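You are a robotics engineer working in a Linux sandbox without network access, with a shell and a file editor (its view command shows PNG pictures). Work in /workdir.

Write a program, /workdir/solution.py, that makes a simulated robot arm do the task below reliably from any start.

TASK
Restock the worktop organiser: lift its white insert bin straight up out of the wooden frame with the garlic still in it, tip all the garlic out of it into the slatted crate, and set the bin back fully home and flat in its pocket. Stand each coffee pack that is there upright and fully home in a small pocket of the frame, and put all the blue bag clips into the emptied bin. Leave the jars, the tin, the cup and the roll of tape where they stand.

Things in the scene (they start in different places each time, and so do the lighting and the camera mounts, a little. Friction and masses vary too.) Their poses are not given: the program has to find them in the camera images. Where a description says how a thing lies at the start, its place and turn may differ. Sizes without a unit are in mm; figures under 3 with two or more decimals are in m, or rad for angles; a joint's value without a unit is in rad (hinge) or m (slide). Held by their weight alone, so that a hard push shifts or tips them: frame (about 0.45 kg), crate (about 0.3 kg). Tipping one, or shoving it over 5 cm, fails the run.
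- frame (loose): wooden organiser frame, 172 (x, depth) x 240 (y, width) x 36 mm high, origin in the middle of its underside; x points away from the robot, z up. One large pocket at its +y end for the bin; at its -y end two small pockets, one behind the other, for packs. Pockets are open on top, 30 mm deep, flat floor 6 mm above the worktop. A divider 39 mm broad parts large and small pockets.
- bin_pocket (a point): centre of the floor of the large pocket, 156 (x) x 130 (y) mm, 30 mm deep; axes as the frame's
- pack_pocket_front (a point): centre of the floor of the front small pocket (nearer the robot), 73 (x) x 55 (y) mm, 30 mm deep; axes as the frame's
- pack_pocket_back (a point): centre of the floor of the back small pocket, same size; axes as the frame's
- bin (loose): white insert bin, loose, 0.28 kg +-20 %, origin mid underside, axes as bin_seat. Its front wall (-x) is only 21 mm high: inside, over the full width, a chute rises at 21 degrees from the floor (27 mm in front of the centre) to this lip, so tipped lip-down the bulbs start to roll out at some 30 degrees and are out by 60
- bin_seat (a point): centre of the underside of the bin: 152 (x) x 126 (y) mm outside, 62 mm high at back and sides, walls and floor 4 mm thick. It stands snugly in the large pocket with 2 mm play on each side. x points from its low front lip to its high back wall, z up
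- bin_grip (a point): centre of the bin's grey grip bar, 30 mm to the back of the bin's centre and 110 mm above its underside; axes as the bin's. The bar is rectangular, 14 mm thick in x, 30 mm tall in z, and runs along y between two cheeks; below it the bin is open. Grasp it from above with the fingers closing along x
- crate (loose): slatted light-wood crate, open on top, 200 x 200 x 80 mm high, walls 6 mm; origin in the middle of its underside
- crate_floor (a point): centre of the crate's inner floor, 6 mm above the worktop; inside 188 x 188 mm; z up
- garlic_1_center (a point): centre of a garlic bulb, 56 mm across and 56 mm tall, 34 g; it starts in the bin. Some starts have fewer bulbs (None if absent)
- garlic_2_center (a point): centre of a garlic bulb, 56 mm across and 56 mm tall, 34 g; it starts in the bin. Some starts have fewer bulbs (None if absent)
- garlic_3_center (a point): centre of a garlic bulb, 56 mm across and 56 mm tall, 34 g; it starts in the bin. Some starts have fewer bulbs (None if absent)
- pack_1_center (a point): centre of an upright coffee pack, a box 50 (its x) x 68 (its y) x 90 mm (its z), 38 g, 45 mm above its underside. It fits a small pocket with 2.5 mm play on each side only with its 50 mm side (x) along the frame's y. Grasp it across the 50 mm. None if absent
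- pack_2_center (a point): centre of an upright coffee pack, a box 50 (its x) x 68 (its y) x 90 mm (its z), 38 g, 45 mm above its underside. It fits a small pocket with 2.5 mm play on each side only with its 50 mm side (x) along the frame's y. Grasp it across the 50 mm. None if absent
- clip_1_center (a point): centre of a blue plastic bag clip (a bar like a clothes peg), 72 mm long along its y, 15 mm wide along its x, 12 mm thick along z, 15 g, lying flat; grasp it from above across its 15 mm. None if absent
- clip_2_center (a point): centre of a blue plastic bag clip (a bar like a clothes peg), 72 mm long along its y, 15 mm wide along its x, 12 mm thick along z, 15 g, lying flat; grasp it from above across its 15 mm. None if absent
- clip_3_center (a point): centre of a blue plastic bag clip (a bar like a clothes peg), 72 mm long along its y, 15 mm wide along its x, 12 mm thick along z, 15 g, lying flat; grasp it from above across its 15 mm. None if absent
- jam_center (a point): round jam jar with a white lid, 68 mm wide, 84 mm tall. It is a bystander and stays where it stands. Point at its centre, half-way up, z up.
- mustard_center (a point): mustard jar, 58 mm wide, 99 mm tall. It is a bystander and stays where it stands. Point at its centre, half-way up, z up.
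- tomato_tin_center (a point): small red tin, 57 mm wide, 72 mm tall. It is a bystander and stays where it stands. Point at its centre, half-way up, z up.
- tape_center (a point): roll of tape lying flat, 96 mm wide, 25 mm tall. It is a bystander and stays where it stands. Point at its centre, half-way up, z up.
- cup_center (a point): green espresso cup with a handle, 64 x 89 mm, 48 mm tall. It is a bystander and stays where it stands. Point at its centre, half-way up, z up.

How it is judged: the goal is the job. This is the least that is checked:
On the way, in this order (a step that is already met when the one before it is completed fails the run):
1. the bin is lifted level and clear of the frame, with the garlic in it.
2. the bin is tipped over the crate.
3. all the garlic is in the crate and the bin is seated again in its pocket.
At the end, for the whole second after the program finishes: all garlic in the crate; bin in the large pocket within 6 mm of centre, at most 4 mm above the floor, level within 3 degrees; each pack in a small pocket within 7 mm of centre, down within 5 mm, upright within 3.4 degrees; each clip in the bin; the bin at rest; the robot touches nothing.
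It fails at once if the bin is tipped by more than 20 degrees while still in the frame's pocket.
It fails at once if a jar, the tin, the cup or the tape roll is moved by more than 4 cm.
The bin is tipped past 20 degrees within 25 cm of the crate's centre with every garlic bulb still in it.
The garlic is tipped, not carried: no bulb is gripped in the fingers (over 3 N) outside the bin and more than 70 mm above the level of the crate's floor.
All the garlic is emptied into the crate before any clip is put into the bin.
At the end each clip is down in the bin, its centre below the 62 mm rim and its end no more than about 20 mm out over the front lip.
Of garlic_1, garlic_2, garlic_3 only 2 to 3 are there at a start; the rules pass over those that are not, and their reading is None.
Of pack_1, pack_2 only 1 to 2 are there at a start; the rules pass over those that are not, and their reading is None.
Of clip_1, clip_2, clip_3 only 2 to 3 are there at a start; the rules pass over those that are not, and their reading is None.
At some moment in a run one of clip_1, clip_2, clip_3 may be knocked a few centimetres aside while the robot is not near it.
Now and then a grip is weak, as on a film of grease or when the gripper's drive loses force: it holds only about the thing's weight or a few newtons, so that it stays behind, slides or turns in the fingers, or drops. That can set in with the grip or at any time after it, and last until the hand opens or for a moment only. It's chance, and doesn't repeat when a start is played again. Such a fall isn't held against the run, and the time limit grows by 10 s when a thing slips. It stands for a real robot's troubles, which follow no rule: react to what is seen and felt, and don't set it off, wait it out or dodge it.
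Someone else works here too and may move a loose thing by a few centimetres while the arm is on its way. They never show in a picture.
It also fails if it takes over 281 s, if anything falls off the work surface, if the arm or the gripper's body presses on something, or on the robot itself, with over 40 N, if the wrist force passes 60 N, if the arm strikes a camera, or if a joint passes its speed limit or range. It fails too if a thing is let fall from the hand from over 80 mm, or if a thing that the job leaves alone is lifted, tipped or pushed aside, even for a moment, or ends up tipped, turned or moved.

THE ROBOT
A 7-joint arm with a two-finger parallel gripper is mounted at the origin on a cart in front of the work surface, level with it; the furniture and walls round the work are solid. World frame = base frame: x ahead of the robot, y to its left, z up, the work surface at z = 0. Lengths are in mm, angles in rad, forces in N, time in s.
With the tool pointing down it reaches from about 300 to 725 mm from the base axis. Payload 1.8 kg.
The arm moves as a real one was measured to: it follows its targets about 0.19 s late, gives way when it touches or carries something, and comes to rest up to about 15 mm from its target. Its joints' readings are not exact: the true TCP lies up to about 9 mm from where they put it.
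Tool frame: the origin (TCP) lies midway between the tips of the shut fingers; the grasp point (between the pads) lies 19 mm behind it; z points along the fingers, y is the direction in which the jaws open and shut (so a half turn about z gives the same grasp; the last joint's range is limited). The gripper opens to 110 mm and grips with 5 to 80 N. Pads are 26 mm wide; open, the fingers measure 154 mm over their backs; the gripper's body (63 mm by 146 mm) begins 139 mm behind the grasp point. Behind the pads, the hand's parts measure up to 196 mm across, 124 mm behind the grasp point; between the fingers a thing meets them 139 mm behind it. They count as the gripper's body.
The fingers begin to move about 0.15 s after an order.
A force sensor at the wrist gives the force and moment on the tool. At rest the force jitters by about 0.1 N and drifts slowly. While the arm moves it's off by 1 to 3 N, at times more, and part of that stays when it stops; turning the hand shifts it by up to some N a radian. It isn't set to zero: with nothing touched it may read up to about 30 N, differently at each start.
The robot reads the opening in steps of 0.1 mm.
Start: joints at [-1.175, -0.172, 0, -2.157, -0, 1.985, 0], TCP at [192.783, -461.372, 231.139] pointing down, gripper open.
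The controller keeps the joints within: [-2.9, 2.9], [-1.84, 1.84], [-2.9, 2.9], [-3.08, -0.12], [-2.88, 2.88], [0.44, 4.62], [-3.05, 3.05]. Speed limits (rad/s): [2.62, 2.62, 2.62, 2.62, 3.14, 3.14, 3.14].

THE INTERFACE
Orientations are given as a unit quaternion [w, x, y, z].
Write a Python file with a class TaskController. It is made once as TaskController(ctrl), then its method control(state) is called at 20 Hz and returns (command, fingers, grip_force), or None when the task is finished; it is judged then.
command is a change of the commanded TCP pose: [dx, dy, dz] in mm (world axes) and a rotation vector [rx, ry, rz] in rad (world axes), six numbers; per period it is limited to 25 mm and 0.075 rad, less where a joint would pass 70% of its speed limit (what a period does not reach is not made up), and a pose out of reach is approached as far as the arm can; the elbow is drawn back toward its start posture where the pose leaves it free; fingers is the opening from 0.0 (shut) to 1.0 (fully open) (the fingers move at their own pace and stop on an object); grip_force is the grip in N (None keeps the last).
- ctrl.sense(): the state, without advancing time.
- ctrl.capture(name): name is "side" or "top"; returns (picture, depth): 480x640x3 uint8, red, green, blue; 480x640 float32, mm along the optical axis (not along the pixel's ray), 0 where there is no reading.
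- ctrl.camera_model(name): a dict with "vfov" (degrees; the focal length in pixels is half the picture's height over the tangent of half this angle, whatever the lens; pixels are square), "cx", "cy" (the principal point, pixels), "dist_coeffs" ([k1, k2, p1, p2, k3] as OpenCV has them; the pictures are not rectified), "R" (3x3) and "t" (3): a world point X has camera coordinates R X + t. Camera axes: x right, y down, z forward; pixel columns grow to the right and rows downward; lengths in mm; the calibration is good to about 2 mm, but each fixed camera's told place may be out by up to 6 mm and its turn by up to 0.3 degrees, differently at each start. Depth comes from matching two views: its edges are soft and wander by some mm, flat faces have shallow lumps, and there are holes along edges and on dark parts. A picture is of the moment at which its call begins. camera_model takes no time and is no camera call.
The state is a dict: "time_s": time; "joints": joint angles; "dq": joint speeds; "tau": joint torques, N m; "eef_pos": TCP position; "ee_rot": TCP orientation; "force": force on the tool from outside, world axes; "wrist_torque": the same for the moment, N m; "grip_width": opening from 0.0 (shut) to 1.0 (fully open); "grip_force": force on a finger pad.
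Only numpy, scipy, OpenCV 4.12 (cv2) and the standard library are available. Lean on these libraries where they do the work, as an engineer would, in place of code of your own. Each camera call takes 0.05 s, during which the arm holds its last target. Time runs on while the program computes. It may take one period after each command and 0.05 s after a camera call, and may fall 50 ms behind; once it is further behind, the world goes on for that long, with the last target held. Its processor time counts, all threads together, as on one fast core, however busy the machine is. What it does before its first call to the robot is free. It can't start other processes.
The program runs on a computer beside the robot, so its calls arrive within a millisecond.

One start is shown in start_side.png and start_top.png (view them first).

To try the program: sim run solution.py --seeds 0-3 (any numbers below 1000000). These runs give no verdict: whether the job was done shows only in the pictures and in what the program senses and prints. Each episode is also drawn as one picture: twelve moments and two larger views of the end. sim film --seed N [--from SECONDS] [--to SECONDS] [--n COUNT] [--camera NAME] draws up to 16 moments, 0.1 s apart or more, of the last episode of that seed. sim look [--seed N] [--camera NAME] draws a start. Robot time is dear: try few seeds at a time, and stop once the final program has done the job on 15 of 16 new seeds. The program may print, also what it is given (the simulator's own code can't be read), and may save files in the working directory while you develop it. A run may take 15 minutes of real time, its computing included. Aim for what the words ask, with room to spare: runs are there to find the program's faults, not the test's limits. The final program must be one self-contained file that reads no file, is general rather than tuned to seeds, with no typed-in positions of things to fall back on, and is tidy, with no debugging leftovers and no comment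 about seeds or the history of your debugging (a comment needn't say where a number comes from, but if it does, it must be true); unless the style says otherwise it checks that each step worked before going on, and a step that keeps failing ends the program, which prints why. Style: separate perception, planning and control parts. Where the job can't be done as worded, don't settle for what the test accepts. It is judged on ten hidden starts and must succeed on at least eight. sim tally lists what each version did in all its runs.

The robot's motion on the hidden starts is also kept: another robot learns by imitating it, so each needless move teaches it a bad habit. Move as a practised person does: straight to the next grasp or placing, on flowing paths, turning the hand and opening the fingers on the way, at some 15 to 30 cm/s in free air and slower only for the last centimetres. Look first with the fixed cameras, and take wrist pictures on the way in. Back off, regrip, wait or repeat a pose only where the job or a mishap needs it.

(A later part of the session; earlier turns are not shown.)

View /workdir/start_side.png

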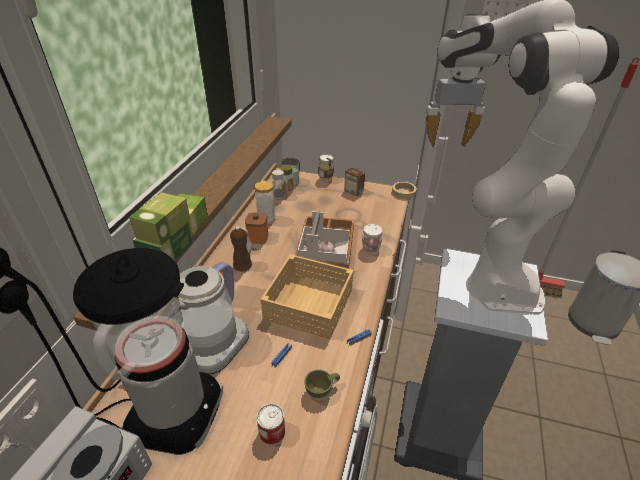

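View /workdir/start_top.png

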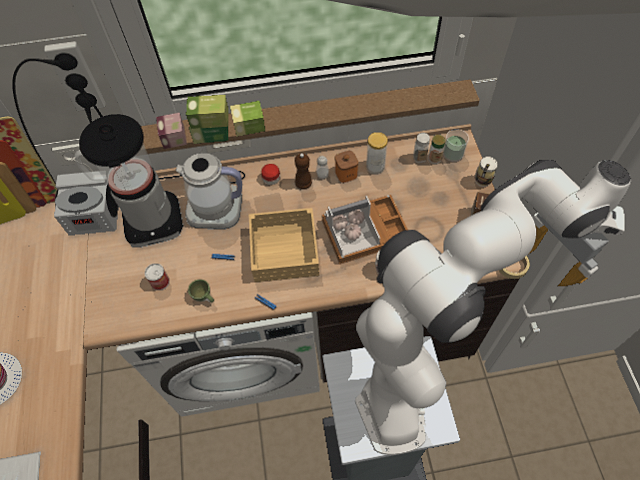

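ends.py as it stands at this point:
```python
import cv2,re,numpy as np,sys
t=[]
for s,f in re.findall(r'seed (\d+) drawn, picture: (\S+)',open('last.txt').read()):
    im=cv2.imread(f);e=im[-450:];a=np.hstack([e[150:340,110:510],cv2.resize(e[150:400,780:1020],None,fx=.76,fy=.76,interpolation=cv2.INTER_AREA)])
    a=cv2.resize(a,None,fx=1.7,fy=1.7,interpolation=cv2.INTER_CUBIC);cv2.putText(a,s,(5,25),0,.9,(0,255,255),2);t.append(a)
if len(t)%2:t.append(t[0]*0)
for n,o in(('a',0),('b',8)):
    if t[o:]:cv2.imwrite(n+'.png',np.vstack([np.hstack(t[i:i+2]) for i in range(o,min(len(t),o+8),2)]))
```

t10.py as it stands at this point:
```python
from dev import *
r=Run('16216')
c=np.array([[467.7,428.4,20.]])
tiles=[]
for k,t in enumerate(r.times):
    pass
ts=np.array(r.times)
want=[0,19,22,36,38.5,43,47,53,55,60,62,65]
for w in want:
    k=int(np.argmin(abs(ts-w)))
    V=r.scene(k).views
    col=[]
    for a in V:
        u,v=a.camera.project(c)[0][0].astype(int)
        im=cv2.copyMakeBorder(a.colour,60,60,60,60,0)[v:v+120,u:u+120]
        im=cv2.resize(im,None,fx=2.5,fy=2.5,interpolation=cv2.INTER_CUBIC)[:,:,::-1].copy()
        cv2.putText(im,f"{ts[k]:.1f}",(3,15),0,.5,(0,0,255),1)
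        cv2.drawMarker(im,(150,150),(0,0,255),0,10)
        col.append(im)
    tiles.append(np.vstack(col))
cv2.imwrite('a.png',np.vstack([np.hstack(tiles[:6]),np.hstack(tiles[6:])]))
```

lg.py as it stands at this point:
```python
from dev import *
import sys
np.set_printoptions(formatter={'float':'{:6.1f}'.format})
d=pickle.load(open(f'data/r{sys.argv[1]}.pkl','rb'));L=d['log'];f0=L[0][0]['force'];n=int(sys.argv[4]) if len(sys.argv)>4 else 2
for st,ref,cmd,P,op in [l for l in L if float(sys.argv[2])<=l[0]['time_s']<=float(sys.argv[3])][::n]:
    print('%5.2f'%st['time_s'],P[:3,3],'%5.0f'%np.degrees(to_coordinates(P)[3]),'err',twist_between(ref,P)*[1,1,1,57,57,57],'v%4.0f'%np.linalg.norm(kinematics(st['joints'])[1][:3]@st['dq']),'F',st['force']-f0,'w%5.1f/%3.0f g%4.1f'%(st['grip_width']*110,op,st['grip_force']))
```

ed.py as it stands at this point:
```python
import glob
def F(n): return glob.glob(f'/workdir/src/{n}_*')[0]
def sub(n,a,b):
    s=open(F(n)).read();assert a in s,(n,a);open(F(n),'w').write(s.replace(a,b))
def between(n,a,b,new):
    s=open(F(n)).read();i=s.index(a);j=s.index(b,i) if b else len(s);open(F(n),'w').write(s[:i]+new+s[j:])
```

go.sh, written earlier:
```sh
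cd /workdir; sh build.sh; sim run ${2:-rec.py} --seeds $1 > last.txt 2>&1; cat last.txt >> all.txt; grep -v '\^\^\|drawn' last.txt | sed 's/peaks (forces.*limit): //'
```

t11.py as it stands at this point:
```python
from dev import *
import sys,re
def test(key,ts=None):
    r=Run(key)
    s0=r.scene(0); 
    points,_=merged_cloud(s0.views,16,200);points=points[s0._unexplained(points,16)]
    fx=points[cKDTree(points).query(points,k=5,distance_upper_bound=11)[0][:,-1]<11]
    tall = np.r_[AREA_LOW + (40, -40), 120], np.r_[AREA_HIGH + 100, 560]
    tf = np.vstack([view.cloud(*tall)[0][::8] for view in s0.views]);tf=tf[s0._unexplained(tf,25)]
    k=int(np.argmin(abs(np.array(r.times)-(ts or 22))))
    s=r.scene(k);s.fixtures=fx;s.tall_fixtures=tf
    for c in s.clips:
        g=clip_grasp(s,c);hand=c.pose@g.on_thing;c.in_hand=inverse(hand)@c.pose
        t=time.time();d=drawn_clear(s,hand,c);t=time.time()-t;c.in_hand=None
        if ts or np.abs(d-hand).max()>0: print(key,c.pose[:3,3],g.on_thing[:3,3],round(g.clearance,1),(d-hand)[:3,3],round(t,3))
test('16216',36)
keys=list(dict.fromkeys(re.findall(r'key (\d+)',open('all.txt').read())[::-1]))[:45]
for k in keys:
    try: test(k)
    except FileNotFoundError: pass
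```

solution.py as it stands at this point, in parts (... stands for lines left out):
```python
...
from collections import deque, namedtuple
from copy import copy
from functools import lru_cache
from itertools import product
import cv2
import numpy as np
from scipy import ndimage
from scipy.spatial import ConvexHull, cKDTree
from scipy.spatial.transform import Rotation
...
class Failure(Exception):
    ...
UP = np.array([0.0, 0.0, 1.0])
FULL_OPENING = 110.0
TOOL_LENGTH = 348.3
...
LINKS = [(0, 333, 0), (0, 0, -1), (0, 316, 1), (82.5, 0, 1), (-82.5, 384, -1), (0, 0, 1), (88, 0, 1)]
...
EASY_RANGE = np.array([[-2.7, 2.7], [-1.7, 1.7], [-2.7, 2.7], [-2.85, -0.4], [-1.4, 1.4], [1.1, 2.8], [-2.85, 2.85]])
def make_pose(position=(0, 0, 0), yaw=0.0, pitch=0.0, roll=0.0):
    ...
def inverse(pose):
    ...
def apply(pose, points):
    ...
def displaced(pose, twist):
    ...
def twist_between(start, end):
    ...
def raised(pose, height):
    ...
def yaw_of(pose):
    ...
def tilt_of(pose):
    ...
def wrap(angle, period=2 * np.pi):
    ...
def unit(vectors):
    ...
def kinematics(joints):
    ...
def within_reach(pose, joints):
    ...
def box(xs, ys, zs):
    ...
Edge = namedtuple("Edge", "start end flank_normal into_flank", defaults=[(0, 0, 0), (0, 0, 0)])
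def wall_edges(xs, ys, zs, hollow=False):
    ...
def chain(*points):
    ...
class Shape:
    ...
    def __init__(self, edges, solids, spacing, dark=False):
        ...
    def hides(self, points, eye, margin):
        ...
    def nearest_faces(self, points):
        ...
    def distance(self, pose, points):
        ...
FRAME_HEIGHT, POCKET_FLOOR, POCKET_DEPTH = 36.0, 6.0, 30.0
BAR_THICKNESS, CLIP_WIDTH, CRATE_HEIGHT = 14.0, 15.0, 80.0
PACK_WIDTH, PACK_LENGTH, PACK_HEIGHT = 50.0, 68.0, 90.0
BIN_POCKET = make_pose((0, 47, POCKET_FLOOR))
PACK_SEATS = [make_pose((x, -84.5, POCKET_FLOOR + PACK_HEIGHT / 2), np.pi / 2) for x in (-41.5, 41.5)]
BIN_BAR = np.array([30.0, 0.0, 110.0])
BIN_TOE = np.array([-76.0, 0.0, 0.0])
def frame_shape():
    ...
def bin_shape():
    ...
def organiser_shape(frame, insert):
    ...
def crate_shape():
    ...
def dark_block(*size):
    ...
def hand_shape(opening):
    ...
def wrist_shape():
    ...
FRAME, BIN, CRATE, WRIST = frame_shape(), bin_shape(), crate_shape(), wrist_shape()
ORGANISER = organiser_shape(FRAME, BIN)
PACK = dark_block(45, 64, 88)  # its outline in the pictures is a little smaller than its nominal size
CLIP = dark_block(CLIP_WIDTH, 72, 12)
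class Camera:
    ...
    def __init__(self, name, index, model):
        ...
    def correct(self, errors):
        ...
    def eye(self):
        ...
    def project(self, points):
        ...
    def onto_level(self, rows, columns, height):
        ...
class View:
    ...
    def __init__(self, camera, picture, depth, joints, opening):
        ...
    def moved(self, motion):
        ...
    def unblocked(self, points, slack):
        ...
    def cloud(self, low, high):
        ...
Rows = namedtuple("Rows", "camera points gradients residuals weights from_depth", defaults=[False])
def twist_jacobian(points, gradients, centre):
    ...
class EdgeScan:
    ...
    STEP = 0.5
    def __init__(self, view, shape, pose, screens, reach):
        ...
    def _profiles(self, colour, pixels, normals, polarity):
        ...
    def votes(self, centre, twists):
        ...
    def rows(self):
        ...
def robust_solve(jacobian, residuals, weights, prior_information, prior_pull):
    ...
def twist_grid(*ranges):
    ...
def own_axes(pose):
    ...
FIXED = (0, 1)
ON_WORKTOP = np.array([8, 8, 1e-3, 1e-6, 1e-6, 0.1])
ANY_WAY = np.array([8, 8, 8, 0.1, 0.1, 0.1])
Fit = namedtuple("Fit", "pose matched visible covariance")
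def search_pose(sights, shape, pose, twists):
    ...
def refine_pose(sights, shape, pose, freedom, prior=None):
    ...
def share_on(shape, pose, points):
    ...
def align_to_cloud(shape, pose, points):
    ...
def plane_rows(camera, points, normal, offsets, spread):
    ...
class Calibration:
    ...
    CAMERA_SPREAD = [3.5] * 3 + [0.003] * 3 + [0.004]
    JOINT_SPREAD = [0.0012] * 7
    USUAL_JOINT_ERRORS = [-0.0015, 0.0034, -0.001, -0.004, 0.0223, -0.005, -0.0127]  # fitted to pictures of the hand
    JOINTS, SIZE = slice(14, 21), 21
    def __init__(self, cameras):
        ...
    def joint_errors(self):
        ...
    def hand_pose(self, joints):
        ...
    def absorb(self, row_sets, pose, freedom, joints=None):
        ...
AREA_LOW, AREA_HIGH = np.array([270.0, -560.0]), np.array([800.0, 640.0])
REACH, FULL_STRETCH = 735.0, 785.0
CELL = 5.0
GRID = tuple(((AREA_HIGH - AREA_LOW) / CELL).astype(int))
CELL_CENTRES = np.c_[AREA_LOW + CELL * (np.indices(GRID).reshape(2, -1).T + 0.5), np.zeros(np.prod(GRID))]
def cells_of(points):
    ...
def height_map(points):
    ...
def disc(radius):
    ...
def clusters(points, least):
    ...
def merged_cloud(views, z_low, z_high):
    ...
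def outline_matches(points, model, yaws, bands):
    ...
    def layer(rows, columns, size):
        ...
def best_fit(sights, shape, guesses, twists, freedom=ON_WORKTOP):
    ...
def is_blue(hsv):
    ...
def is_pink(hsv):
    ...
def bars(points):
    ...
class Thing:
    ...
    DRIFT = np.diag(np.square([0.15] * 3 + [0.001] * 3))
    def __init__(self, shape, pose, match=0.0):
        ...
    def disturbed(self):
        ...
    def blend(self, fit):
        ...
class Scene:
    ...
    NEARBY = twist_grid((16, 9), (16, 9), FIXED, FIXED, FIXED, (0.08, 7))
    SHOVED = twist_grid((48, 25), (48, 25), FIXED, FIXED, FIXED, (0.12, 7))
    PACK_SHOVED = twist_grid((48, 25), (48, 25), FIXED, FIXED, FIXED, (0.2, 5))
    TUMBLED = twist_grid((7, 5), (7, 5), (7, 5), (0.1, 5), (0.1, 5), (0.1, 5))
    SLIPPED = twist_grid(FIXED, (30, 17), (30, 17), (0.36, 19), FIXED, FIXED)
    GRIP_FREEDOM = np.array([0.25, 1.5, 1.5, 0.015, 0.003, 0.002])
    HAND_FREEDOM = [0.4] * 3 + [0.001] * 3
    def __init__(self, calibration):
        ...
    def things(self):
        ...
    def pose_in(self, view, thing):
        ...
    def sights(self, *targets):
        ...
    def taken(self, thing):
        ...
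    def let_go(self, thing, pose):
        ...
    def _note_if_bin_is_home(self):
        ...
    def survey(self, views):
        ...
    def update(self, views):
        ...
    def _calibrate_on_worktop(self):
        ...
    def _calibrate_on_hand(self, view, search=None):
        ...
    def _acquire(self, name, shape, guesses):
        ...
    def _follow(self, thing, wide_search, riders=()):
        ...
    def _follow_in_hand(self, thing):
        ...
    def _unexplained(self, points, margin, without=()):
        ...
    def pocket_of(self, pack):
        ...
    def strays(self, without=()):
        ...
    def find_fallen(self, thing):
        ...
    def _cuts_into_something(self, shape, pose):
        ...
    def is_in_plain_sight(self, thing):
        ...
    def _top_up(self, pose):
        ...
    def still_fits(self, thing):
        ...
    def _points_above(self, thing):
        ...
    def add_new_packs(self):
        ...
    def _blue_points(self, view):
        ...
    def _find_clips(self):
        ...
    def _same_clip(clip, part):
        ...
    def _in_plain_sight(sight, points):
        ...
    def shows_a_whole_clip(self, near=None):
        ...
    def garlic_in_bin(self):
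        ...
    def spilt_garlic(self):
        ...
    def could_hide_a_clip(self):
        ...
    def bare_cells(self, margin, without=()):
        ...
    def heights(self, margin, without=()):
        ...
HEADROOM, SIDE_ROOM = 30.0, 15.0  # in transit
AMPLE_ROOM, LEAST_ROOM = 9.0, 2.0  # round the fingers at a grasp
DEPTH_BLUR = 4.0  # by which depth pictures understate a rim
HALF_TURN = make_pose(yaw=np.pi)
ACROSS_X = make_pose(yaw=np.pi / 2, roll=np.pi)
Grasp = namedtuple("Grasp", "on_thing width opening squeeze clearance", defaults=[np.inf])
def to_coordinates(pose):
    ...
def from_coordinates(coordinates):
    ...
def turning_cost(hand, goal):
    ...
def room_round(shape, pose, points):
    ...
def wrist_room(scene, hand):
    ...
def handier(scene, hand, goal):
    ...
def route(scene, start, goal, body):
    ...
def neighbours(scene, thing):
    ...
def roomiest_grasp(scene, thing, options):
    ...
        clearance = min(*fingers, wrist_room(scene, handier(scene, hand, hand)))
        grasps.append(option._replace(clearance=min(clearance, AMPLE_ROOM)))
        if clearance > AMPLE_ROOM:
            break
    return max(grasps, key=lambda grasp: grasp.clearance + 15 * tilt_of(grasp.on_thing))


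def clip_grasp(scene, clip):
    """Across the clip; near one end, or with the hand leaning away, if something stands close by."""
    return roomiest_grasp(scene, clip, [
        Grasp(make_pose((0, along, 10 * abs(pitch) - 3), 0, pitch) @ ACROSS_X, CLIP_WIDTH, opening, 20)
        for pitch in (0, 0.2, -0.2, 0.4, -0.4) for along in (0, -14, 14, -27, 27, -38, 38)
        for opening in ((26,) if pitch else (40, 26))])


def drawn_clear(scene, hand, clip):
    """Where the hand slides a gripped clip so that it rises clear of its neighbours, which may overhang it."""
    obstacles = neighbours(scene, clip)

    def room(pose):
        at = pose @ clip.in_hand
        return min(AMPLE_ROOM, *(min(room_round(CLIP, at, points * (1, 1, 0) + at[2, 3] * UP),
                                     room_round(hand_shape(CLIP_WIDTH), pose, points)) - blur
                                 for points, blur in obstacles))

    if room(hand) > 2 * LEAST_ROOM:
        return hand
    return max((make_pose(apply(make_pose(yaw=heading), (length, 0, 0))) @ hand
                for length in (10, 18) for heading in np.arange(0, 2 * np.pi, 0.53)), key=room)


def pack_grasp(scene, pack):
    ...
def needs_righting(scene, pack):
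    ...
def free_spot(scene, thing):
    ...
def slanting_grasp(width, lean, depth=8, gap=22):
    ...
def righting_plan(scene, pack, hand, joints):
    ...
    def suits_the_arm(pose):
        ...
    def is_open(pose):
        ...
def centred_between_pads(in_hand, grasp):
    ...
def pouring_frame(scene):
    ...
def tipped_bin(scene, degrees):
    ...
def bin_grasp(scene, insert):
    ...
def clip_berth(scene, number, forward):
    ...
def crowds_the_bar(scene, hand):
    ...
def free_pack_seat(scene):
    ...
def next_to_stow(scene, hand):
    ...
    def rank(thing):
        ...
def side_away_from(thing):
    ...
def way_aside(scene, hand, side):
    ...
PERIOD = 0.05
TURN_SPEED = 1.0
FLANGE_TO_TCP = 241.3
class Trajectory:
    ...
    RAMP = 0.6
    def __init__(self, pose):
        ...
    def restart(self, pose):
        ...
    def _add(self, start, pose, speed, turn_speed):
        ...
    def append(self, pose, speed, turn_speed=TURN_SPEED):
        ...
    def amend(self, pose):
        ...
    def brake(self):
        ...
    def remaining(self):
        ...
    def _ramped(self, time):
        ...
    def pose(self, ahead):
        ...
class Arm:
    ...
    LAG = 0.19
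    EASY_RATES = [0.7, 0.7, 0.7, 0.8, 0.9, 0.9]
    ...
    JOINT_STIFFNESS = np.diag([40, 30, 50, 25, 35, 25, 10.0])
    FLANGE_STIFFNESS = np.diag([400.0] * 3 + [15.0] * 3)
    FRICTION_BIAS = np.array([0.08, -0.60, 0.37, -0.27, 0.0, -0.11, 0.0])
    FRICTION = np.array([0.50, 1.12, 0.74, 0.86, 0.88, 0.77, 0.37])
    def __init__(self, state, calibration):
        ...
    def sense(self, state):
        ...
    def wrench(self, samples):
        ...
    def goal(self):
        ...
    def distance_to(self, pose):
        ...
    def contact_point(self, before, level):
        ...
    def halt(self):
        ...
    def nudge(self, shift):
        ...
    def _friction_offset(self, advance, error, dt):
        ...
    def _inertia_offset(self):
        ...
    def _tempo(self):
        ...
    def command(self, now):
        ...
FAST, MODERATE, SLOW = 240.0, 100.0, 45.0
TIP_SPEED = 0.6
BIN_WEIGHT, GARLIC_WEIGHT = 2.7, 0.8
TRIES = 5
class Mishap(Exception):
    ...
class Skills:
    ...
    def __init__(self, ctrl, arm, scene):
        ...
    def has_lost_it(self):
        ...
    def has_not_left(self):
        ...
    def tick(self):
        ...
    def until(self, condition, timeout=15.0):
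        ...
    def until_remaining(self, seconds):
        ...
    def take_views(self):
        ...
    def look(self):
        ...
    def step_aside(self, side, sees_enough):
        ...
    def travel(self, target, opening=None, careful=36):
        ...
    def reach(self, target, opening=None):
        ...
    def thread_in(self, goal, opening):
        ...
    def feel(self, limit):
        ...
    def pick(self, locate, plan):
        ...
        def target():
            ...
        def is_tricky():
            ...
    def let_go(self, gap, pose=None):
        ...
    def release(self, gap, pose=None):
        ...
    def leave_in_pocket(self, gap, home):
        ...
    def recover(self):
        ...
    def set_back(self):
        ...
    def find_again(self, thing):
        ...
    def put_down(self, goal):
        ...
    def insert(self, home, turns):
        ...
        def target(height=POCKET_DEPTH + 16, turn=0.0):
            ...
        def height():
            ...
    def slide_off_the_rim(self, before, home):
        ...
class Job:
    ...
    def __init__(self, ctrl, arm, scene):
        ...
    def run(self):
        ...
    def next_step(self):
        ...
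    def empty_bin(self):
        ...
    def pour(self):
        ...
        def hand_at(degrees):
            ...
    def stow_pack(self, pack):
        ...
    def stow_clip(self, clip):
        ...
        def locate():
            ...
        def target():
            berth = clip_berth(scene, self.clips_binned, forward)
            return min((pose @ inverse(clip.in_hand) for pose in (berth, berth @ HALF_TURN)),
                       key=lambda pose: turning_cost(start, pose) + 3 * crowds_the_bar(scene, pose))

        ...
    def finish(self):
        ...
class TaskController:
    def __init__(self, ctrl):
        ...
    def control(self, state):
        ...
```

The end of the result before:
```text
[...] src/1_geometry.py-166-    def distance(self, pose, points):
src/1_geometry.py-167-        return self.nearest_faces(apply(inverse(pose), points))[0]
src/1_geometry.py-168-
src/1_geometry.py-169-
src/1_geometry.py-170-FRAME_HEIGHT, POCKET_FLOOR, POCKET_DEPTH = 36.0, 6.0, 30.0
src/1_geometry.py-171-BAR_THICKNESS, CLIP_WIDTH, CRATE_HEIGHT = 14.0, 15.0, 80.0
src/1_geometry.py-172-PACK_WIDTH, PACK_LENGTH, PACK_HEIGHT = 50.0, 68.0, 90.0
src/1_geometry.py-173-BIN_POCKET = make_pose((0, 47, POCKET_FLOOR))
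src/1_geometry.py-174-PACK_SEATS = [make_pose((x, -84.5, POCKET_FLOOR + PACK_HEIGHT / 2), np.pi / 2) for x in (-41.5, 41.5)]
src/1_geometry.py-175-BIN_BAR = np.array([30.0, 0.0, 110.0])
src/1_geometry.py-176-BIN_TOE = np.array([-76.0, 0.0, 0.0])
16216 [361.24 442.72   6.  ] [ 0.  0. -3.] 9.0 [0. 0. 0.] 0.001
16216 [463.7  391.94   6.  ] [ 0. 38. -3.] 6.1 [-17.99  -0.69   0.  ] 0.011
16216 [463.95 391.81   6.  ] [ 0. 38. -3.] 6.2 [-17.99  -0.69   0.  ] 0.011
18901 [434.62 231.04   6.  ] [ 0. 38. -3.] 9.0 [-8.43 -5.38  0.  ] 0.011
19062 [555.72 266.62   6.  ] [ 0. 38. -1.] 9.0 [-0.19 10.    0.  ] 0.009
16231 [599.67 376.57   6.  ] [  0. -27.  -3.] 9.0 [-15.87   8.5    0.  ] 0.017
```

```bash
cd /workdir && awk '/^seed/{s=$2} /key (18901|19062|16231)/{print s,$0}' all.txt | sort -u
```

```text
102:     key 18901
94:     key 16231
98:     key 19062
```

```bash
cd /workdir && sh go.sh 52,94,98,102 | grep -v "bin w\|pack w"; sim tally | tail -2; python ends.py
```

View /workdir/a.png

```text
seed 52: ran (55.28 s, 0.88 s of it while the program computed)
  {'wrist_N': 8.0, 'joint_speed': 0.55}; upsets: ['clip_1 knocked at 20.8 s']
  printed:
      27.6 got clip w12.6 at [ 356.6 -245.3    2.5] frame [ 516.6 -232.3] rel [-155.3  -45.3    6. ] m1.00
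      30.6 put clip w12.6 at [ 497.8 -198.    26.3] frame [ 516.6 -232.3] rel [-25.5  29.9  29.9] m1.00
      36.9 got clip w12.3 at [467.5 428.3   2.2] frame [ 516.5 -232.3] rel [-175.5  601.4    6. ] m1.00
      42.1 put clip w12.3 at [ 468.8 -155.4   26.2] frame [ 516.4 -232.3] rel [-25.2  66.   29.8] m1.00
      47.1 got clip w12.7 at [361.7 442.9   2.1] frame [ 516.5 -232.4] rel [-287.1  631.3    6. ] m1.00
      51.9 put clip w12.7 at [ 501.3 -179.2   25.7] frame [ 516.5 -232.2] rel [-25.2  48.9  29.6] m1.00
    Done: 1 pack(s) and 3 clips put away
    key 16216
seed 94: ran (54.86 s, 0.66 s of it while the program computed)
  {'wrist_N': 8.35, 'joint_speed': 0.53}; upsets: ['crate was moved 22 mm at 7.2 s', 'clip_1 knocked at 20.2 s']
  printed:
    Mishap at 19.9 s: the grip gave way
      30.1 got clip w12.0 at [ 419.7 -313.2    2.1] frame [504.7 -89. ] rel [ -44.2 -237.     6. ] m1.00
      33.6 put clip w12.0 at [484.  -55.3  25.9] frame [504.8 -89.1] rel [-25.6  29.5  29.8] m1.00
      37.6 got clip w11.9 at [ 544.4 -344.4    2.8] frame [504.8 -89. ] rel [  84.  -246.3    6. ] m1.00
      41.4 put clip w11.9 at [491.5 -22.3  26.2] frame [504.9 -89.1] rel [-25.9  63.4  29.4] m1.00
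      45.7 got clip w11.6 at [586.1 353.    2.3] frame [504.9 -89.2] rel [  8.  475.3   6. ] m1.00
    Mishap at 45.8 s: the grip gave way
      46.5 put clip w14.7 at [585.9 352.8   1.7] frame [504.9 -89.2] rel [  8.2 475.3   6. ] m1.00
      47.0 got clip w11.6 at [586.2 352.7   2.2] frame [505.  -89.1] rel [ 10.3 482.    6. ] m0.92
      51.5 put clip w11.7 at [454.5 -30.6  26.4] frame [504.9 -89.2] rel [-25.6  48.5  30.2] m0.92
    Done: 1 pack(s) and 3 clips put away
    key 16231
seed 98: ran (52.69 s, 0.79 s of it while the program computed)
  {'wrist_N': 10.59, 'joint_speed': 0.52}; upsets: ['crate was moved 30 mm at 6.4 s', 'clip_1 knocked at 42.2 s']
  printed:
      24.9 got clip w12.0 at [ 380.2 -206.6    2.1] frame [ 547.7 -207.2] rel [-167.5  -12.9    6. ] m1.00
      27.9 put clip w12.0 at [ 525.3 -175.    25.9] frame [ 547.6 -207.2] rel [-25.4  30.3  29.7] m1.00
      33.6 got clip w8.1 at [591.2 280.8   4.9] frame [ 547.6 -207. ] rel [-29.5 473.    6. ] m1.00
      40.1 put clip w8.0 at [ 553.7 -142.1   29.6] frame [ 547.9 -207.1] rel [-37.5  65.3  30.9] m1.00
      45.1 got clip w12.0 at [546.6 356.1   2.6] frame [ 548.  -206.7] rel [-48.5 561.    6. ] m1.00
      49.4 put clip w12.0 at [ 527.8 -155.8   34.8] frame [ 548.  -206.8] rel [-24.3  49.1  38.3] m1.00
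    Done: 1 pack(s) and 3 clips put away
    key 19062
seed 102: ran (52.02 s, 0.72 s of it while the program computed)
  {'wrist_N': 8.08, 'joint_speed': 0.49}; upsets: ['crate was moved 26 mm at 7.9 s', 'clip_2 knocked at 10.8 s']
  printed:
      28.7 got clip w12.7 at [434.7 230.1   2.2] frame [560.4 123.5] rel [-134.    97.3    6. ] m1.00
      32.1 put clip w12.7 at [538.7 155.4  25.9] frame [560.4 123.5] rel [-25.1  30.1  29.8] m1.00
      35.6 got clip w12.7 at [446.5 346.3   2.3] frame [560.4 123.6] rel [-131.7  213.7    6. ] m1.00
      38.8 put clip w12.7 at [539.7 189.8  25.9] frame [560.4 123.5] rel [-25.7  64.5  29.6] m1.00
      44.0 got clip w12.7 at [ 420.  -371.2    1.7] frame [560.4 123.5] rel [-102.  -506.1    6. ] m1.00
      48.7 put clip w12.7 at [540.4 171.8  25.4] frame [560.4 123.6] rel [-25.1  46.6  29.7] m1.00
    Done: 1 pack(s) and 3 clips put away
    key 18901
4 run
version 29, rec.py: 4 runs, on seeds 52,94,98,102; peak wrist force 11 N, highest fall 62 mm, largest shift of a thing to be left alone 0 mm
The program as it stands hasn't run.
```

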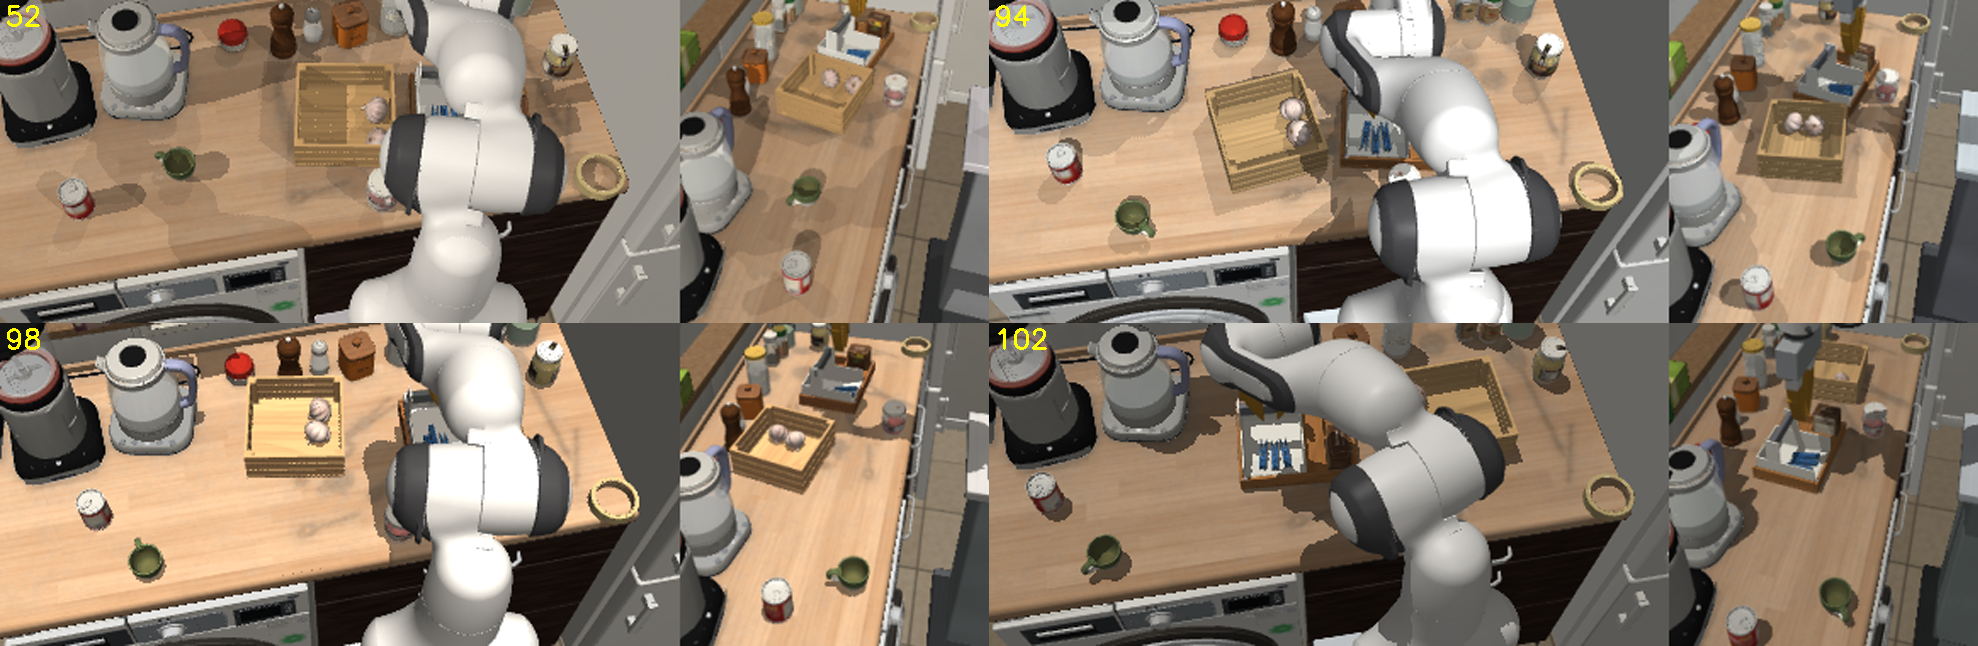

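```bash
cd /workdir && sed -i "s/^r=Run.*/import sys;r=Run(sys.argv[1])/; s/^c=np.array.*/c=np.array([eval(sys.argv[2])],float)/; s/^want=.*/want=eval(sys.argv[3])/" t10.py && python t10.py 19062 "(560,270,20)" "[0,10,20,28,29,30,31,32,33,34,35,36]" 2>/dev/null; cp a.png b.png; python t10.py 19062 "(530,-155,30)" "[30,35,36,37,38,39,40,42,47,48,49.5,52]" 2>/dev/null; python lg.py 19062 36 41 4
```

View /workdir/a.png

View /workdir/b.png

```text
36.00 [ 583.1   71.6  144.5]     9 err [   6.1   18.5   -2.8   -0.2    0.2    1.2] v 240 F [  -1.4   -0.5   -0.7] w  8.0/  0 g19.9
36.30 [ 577.0    1.0  154.4]     4 err [   3.4    7.3   -1.1   -0.0    0.1    0.5] v 230 F [  -2.0   -0.5    0.5] w  8.0/  0 g19.9
36.50 [ 573.5  -45.9  160.4]     2 err [   2.6    7.7   -1.0    0.0   -0.0    0.5] v 242 F [  -2.0   -1.1    0.2] w  8.0/  0 g19.9
36.70 [ 569.4  -89.5  164.4]    -1 err [   1.0    6.0   -0.6   -0.0   -0.1    0.4] v 192 F [  -1.7   -1.6    0.1] w  8.0/  0 g19.9
37.00 [ 564.6 -129.7  163.7]    -4 err [  -1.7    3.6    1.9   -0.1   -0.2    0.2] v  89 F [  -1.9   -1.7    0.1] w  8.0/  0 g19.9
37.20 [ 566.2 -139.8  148.5]    -4 err [   0.4    2.9    5.8   -0.1   -0.4    0.1] v 130 F [  -1.7   -0.7    0.4] w  8.0/  0 g19.9
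37.40 [ 565.4 -143.2  117.8]    -4 err [  -0.3    1.0    8.1   -0.1   -0.1    0.3] v 166 F [  -2.4    0.0   -0.4] w  8.0/  0 g19.9
37.60 [ 565.2 -142.9   85.9]    -5 err [  -0.5    1.4    6.7   -0.1   -0.1    0.1] v 149 F [  -1.8   -0.5   -1.2] w  8.0/  0 g19.9
37.80 [ 565.6 -145.8   74.3]    -5 err [   0.2   -2.9   -4.9    0.0   -0.1   -0.4] v  21 F [  -4.5   -1.5    3.4] w  7.4/  0 g24.5
38.00 [ 564.9 -143.3   79.2]    -5 err [  -0.5   -0.5   -3.0    0.2   -0.0   -0.3] v  46 F [  -1.9   -0.8   -1.7] w  7.9/  0 g20.4
38.20 [ 565.8 -139.5   92.8]    -5 err [   0.5    3.4   -4.0    0.2    0.2   -0.0] v  97 F [  -1.9   -0.3   -1.4] w  8.0/  0 g19.9
38.40 [ 566.6 -138.8  116.0]    -4 err [   1.2    4.1   -6.6    0.2    0.3    0.1] v 134 F [  -1.6   -0.7   -1.7] w  8.0/  0 g20.0
38.60 [ 566.3 -139.8  141.7]    -4 err [   2.2    3.1   -5.9    0.2    0.1    0.1] v 109 F [  -1.6   -0.3    0.1] w  8.0/  0 g19.9
38.90 [ 558.5 -141.5  148.4]    -4 err [   2.2    1.7    3.4    0.1   -0.0    0.2] v  79 F [  -2.3   -0.8    0.3] w  8.0/  0 g19.9
39.10 [ 555.2 -142.6  123.8]    -5 err [   1.3    0.7    9.6   -0.1   -0.3   -0.0] v 166 F [  -1.7   -0.7   -0.9] w  8.0/  0 g19.9
39.30 [ 553.5 -142.6   90.4]    -5 err [  -0.8    0.7    7.8   -0.2   -0.1   -0.1] v 155 F [  -1.9   -0.2   -0.8] w  8.0/  0 g19.9
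39.50 [ 553.0 -142.2   64.8]    -5 err [  -1.5    1.1    4.6   -0.1    0.1   -0.1] v 106 F [  -1.8   -0.5   -0.7] w  8.0/  0 g19.9
39.70 [ 553.4 -142.0   47.5]    -5 err [  -1.1    1.3    3.5   -0.1    0.1   -0.1] v  75 F [  -1.6   -0.6   -0.8] w  8.0/  0 g19.9
39.90 [ 553.4 -142.2   35.4]    -5 err [  -1.1    1.1    2.6   -0.1    0.1   -0.1] v  48 F [  -1.8   -0.5   -0.7] w  8.0/  0 g19.9
40.10 [ 553.7 -142.1   29.6]    -5 err [  -0.8    1.2    0.7   -0.0    0.2    0.1] v  14 F [  -1.5   -0.6   -0.6] w  8.0/ 25 g19.9
40.40 [ 553.9 -143.3   28.8]    -5 err [  -0.5   -0.1    0.0   -0.1    0.1    0.1] v  24 F [  -2.0   -1.9    0.9] w 23.9/ 25 g 1.0
40.60 [ 554.0 -144.3   28.8]    -5 err [  -0.5   -1.0   -0.4   -0.1    0.1    0.0] v   8 F [  -1.7   -1.2    0.3] w 25.0/ 25 g 0.6
40.80 [ 553.8 -143.2   33.4]    -5 err [  -0.7    0.0   -4.0   -0.0    0.1    0.0] v  54 F [  -1.8   -0.8   -1.0] w 25.0/ 25 g 0.0
41.00 [ 555.3 -141.7   52.0]    -5 err [   0.8    1.6   -6.4   -0.0    0.2    0.0] v 127 F [  -1.9    0.2   -1.3] w 25.1/ 25 g 0.4
```

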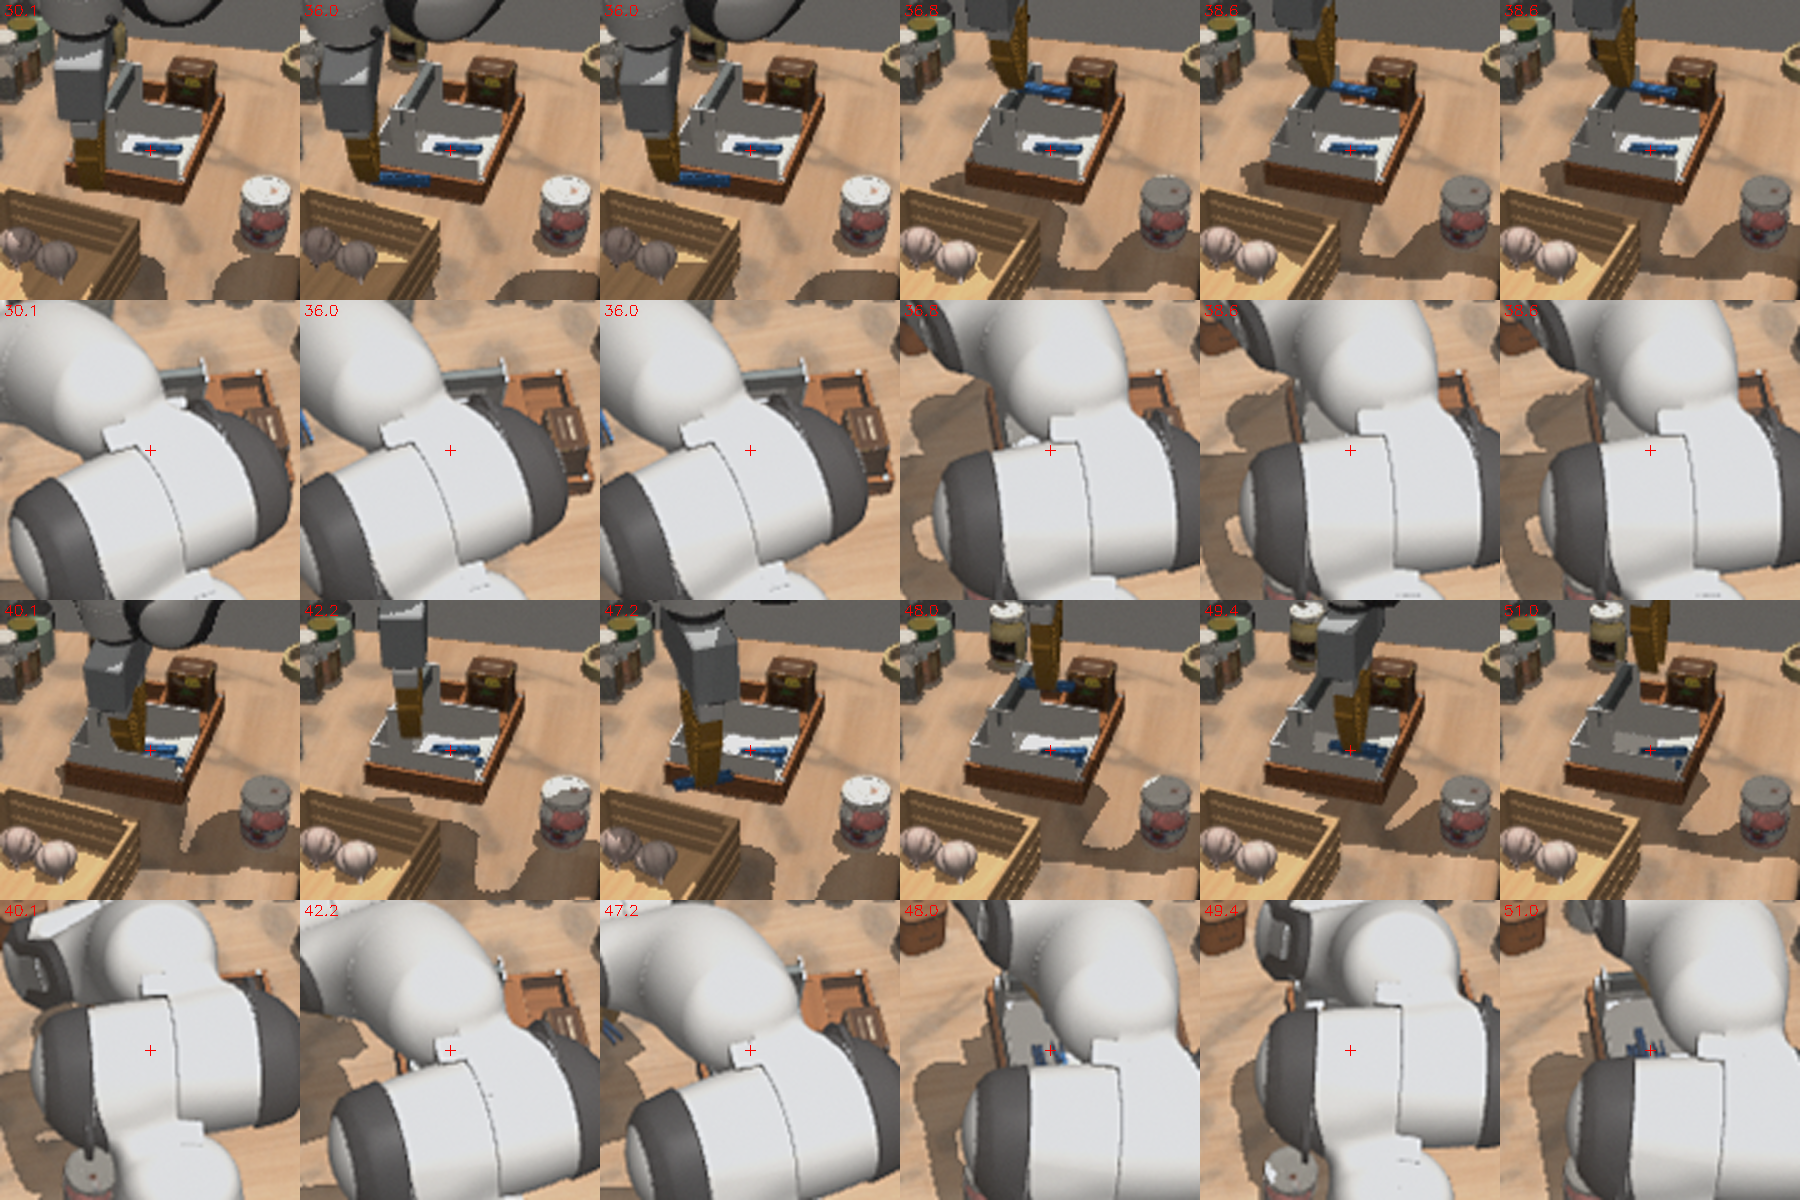

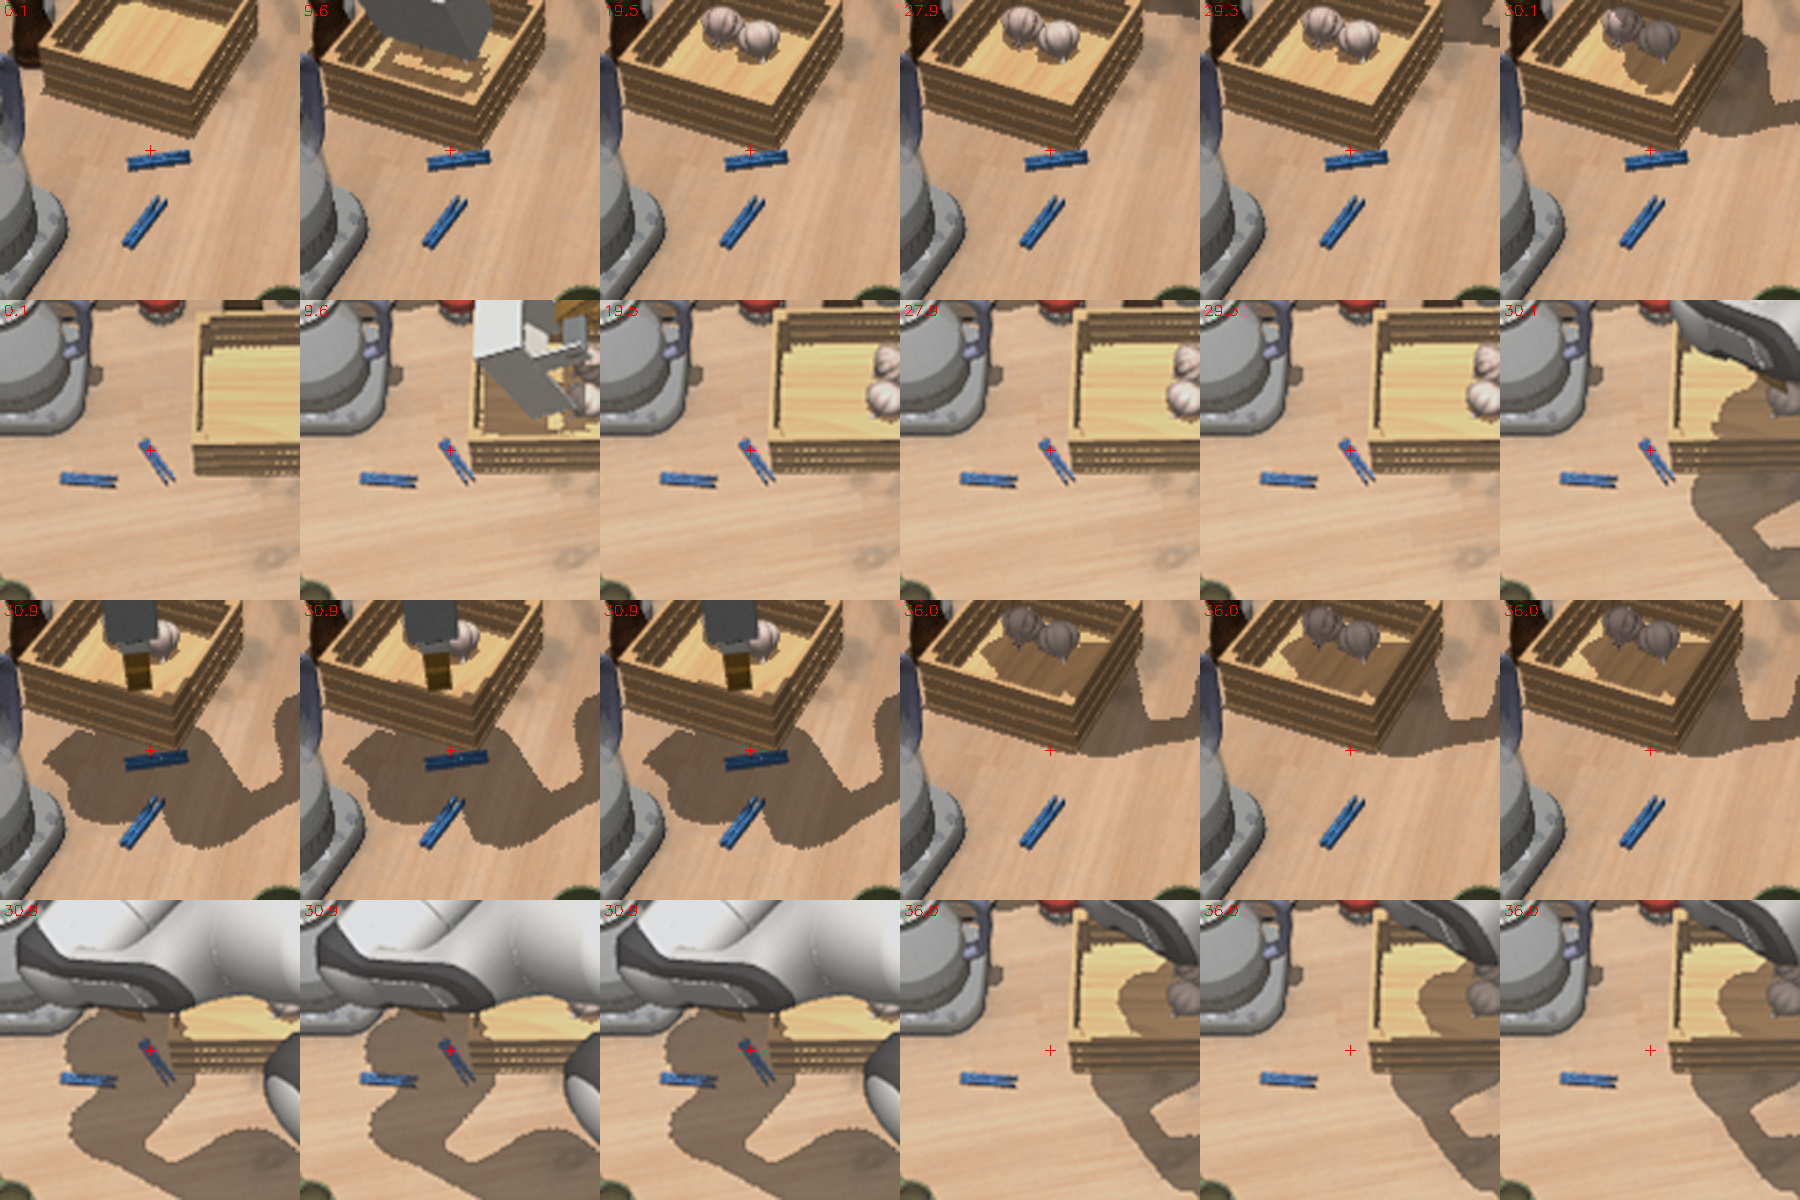

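```bash
cd /workdir && python - <<'E'
from ed import *
between(4,'def clip_grasp','def drawn_clear','''def clip_grasp(scene, clip):
    """Across the clip; near one end or leaning away if something stands close by; by its tip as a last resort."""
    for places in (0, -14, 14, -27, 27), (-27, 27, 0, -36, 36):
        grasp = roomiest_grasp(scene, clip, [
            Grasp(make_pose((0, along, 10 * abs(pitch) - 3), 0, pitch) @ ACROSS_X, CLIP_WIDTH, opening, 20)
            for pitch in (0, 0.2, -0.2, 0.4, -0.4) for along in places for opening in ((26,) if pitch else (40, 26))])
        if grasp.clearance > LEAST_ROOM:
            break
    return grasp


''')
sub(6,'+ 3 * crowds_the_bar','+ 5 * crowds_the_bar')
E
sed -i 's/if ts or np.abs(d-hand).max()>0: print(key,c.pose\[:3,3\],g.on_thing\[:3,3\]/if ts or np.abs(d-hand).max()>0 or g.clearance<9 or abs(g.on_thing[1,3])>20: print(key,c.pose[:3,3],g.on_thing[:3,3]/' t11.py; python t11.py
```

```text
16216 [361.04 442.63   6.  ] [ 0.  0. -3.] 9.0 [0. 0. 0.] 0.001
16216 [463.5  391.87   6.  ] [ 0. 36. -3.] 2.4 [-15.87   8.5    0.  ] 0.011
18901 [434.51 231.     6.  ] [ 0. 27. -3.] 5.1 [-8.43 -5.38  0.  ] 0.011
19062 [555.7  266.58   6.  ] [ 0. 27. -1.] 7.5 [-0.19 10.    0.  ] 0.009
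16231 [599.41 376.69   6.  ] [  0. -27.  -3.] 9.0 [-15.87   8.5    0.  ] 0.018
16216 [463.75 391.77   6.  ] [ 0. 36. -3.] 2.3 [-15.87   8.5    0.  ] 0.012
16802 [ 569.33 -416.62    6.  ] [ 0. 27. -1.] 8.1 [0. 0. 0.] 0.001
```

```bash
cd /workdir && python - <<'E'
from ed import *
between(4,'def clip_grasp','def drawn_clear','''def clip_grasp(scene, clip):
    """Across the clip; near one end or leaning away if something stands close by; by its tip as a last resort."""
    def best_at(*places):
        return roomiest_grasp(scene, clip, [
            Grasp(make_pose((0, along, 10 * abs(pitch) - 3), 0, pitch) @ ACROSS_X, CLIP_WIDTH, opening, 20)
            for pitch in (0, 0.2, -0.2, 0.4, -0.4) for along in places for opening in ((26,) if pitch else (40, 26))])

    full = best_at(0, -14, 14, -27, 27)
    return full if full.clearance > LEAST_ROOM else max(full, best_at(-38, 38), key=lambda grasp: grasp.clearance)


''')
E
python t11.py; sh go.sh 52,98,102 | grep -v "bin w\|pack w"; sim tally | tail -2; python -m pyflakes solution.py; awk 'length>120' solution.py | wc -l
```

```text
16216 [361.04 442.63   6.  ] [ 0.  0. -3.] 9.0 [0. 0. 0.] 0.001
16216 [463.5  391.87   6.  ] [ 0. 38. -3.] 4.1 [-17.99  -0.69   0.  ] 0.012
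18901 [434.51 231.     6.  ] [ 0. 27. -3.] 5.1 [-8.43 -5.38  0.  ] 0.011
19062 [555.7  266.58   6.  ] [ 0. 27. -1.] 7.5 [-0.19 10.    0.  ] 0.008
16231 [599.41 376.69   6.  ] [  0. -27.  -3.] 9.0 [-15.87   8.5    0.  ] 0.019
16216 [463.75 391.77   6.  ] [ 0. 38. -3.] 4.1 [-17.99  -0.69   0.  ] 0.012
16802 [ 569.33 -416.62    6.  ] [ 0. 27. -1.] 8.1 [0. 0. 0.] 0.001
seed 52: ran (55.44 s, 0.84 s of it while the program computed)
  {'wrist_N': 8.13, 'joint_speed': 0.52}; upsets: ['clip_1 knocked at 20.8 s']
  printed:
      27.8 got clip w12.6 at [ 356.6 -245.1    2.5] frame [ 516.7 -232.2] rel [-155.3  -45.4    6. ] m1.00
      30.8 put clip w12.6 at [ 497.9 -197.9   26.3] frame [ 516.7 -232.2] rel [-25.5  30.   29.9] m1.00
      37.1 got clip w12.3 at [468.9 428.4   4.2] frame [ 516.6 -232.4] rel [-175.4  601.3    6. ] m1.00
      42.4 put clip w12.2 at [ 468.7 -154.8   27.4] frame [ 516.6 -232.3] rel [-25.4  66.3  29.1] m1.00
      47.3 got clip w12.7 at [361.7 442.7   2.2] frame [ 516.5 -232.3] rel [-287.4  631.     6. ] m1.00
      52.1 put clip w12.7 at [ 501.1 -179.2   25.7] frame [ 516.6 -232.1] rel [-25.4  48.7  29.5] m1.00
    Done: 1 pack(s) and 3 clips put away
    key 16216
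seed 98: ran (52.63 s, 0.72 s of it while the program computed)
  {'wrist_N': 8.17, 'joint_speed': 0.52}; upsets: ['crate was moved 30 mm at 6.4 s', 'clip_1 knocked at 42.1 s']
  printed:
      24.5 got clip w12.6 at [ 380.1 -206.7    2.3] frame [ 547.7 -207.2] rel [-167.5  -12.8    6. ] m1.00
      27.5 put clip w12.6 at [ 525.2 -175.1   26.1] frame [ 547.6 -207.3] rel [-25.4  30.3  29.8] m1.00
      33.3 got clip w12.7 at [580.7 276.7   4.7] frame [ 547.6 -207. ] rel [-29.8 473.    6. ] m1.00
      40.1 put clip w12.7 at [ 541.9 -141.5   29.5] frame [ 547.7 -207.2] rel [-38.   65.1  30.9] m1.00
      45.1 got clip w12.6 at [546.6 356.    2.5] frame [ 547.6 -206.6] rel [-47.2 560.9   6. ] m1.00
      49.3 put clip w12.7 at [ 527.8 -155.9   33.6] frame [ 547.6 -206.6] rel [-23.7  49.   37.2] m1.00
    Done: 1 pack(s) and 3 clips put away
    key 19062
seed 102: ran (53.17 s, 0.62 s of it while the program computed)
  {'wrist_N': 8.19, 'joint_speed': 0.49}; upsets: ['crate was moved 26 mm at 7.9 s', 'clip_2 knocked at 10.8 s']
  printed:
      28.6 got clip w12.6 at [434.4 229.7   2.2] frame [560.4 123.4] rel [-134.5   96.8    6. ] m1.00
      31.9 put clip w12.6 at [538.8 155.3  26.4] frame [560.4 123.5] rel [-25.1  30.   30.2] m1.00
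      35.5 got clip w12.7 at [446.4 346.4   2.3] frame [560.3 123.5] rel [-131.8  213.7    6. ] m1.00
    Mishap at 35.5 s: the grip gave way
      36.2 put clip w14.8 at [446.6 345.8   1.9] frame [560.3 123.5] rel [-131.   213.3    6. ] m1.00
      36.8 got clip w12.1 at [446.7 345.9   2.2] frame [560.4 123.5] rel [-130.9  213.5    6. ] m0.85
      40.0 put clip w12.1 at [539.4 189.9  26. ] frame [560.4 123.5] rel [-25.6  64.5  29.9] m0.85
      45.1 got clip w12.2 at [ 420.1 -371.2    1.7] frame [560.4 123.5] rel [-102. -506.    6.] m1.00
      49.9 put clip w12.2 at [540.6 171.9  25.6] frame [560.5 123.5] rel [-25.   46.6  29.9] m1.00
    Done: 1 pack(s) and 3 clips put away
    key 18901
3 run
version 30, rec.py: 3 runs, on seeds 52,98,102; peak wrist force 8 N, highest fall 73 mm, largest shift of a thing to be left alone 0 mm
The program as it stands hasn't run.
0
```

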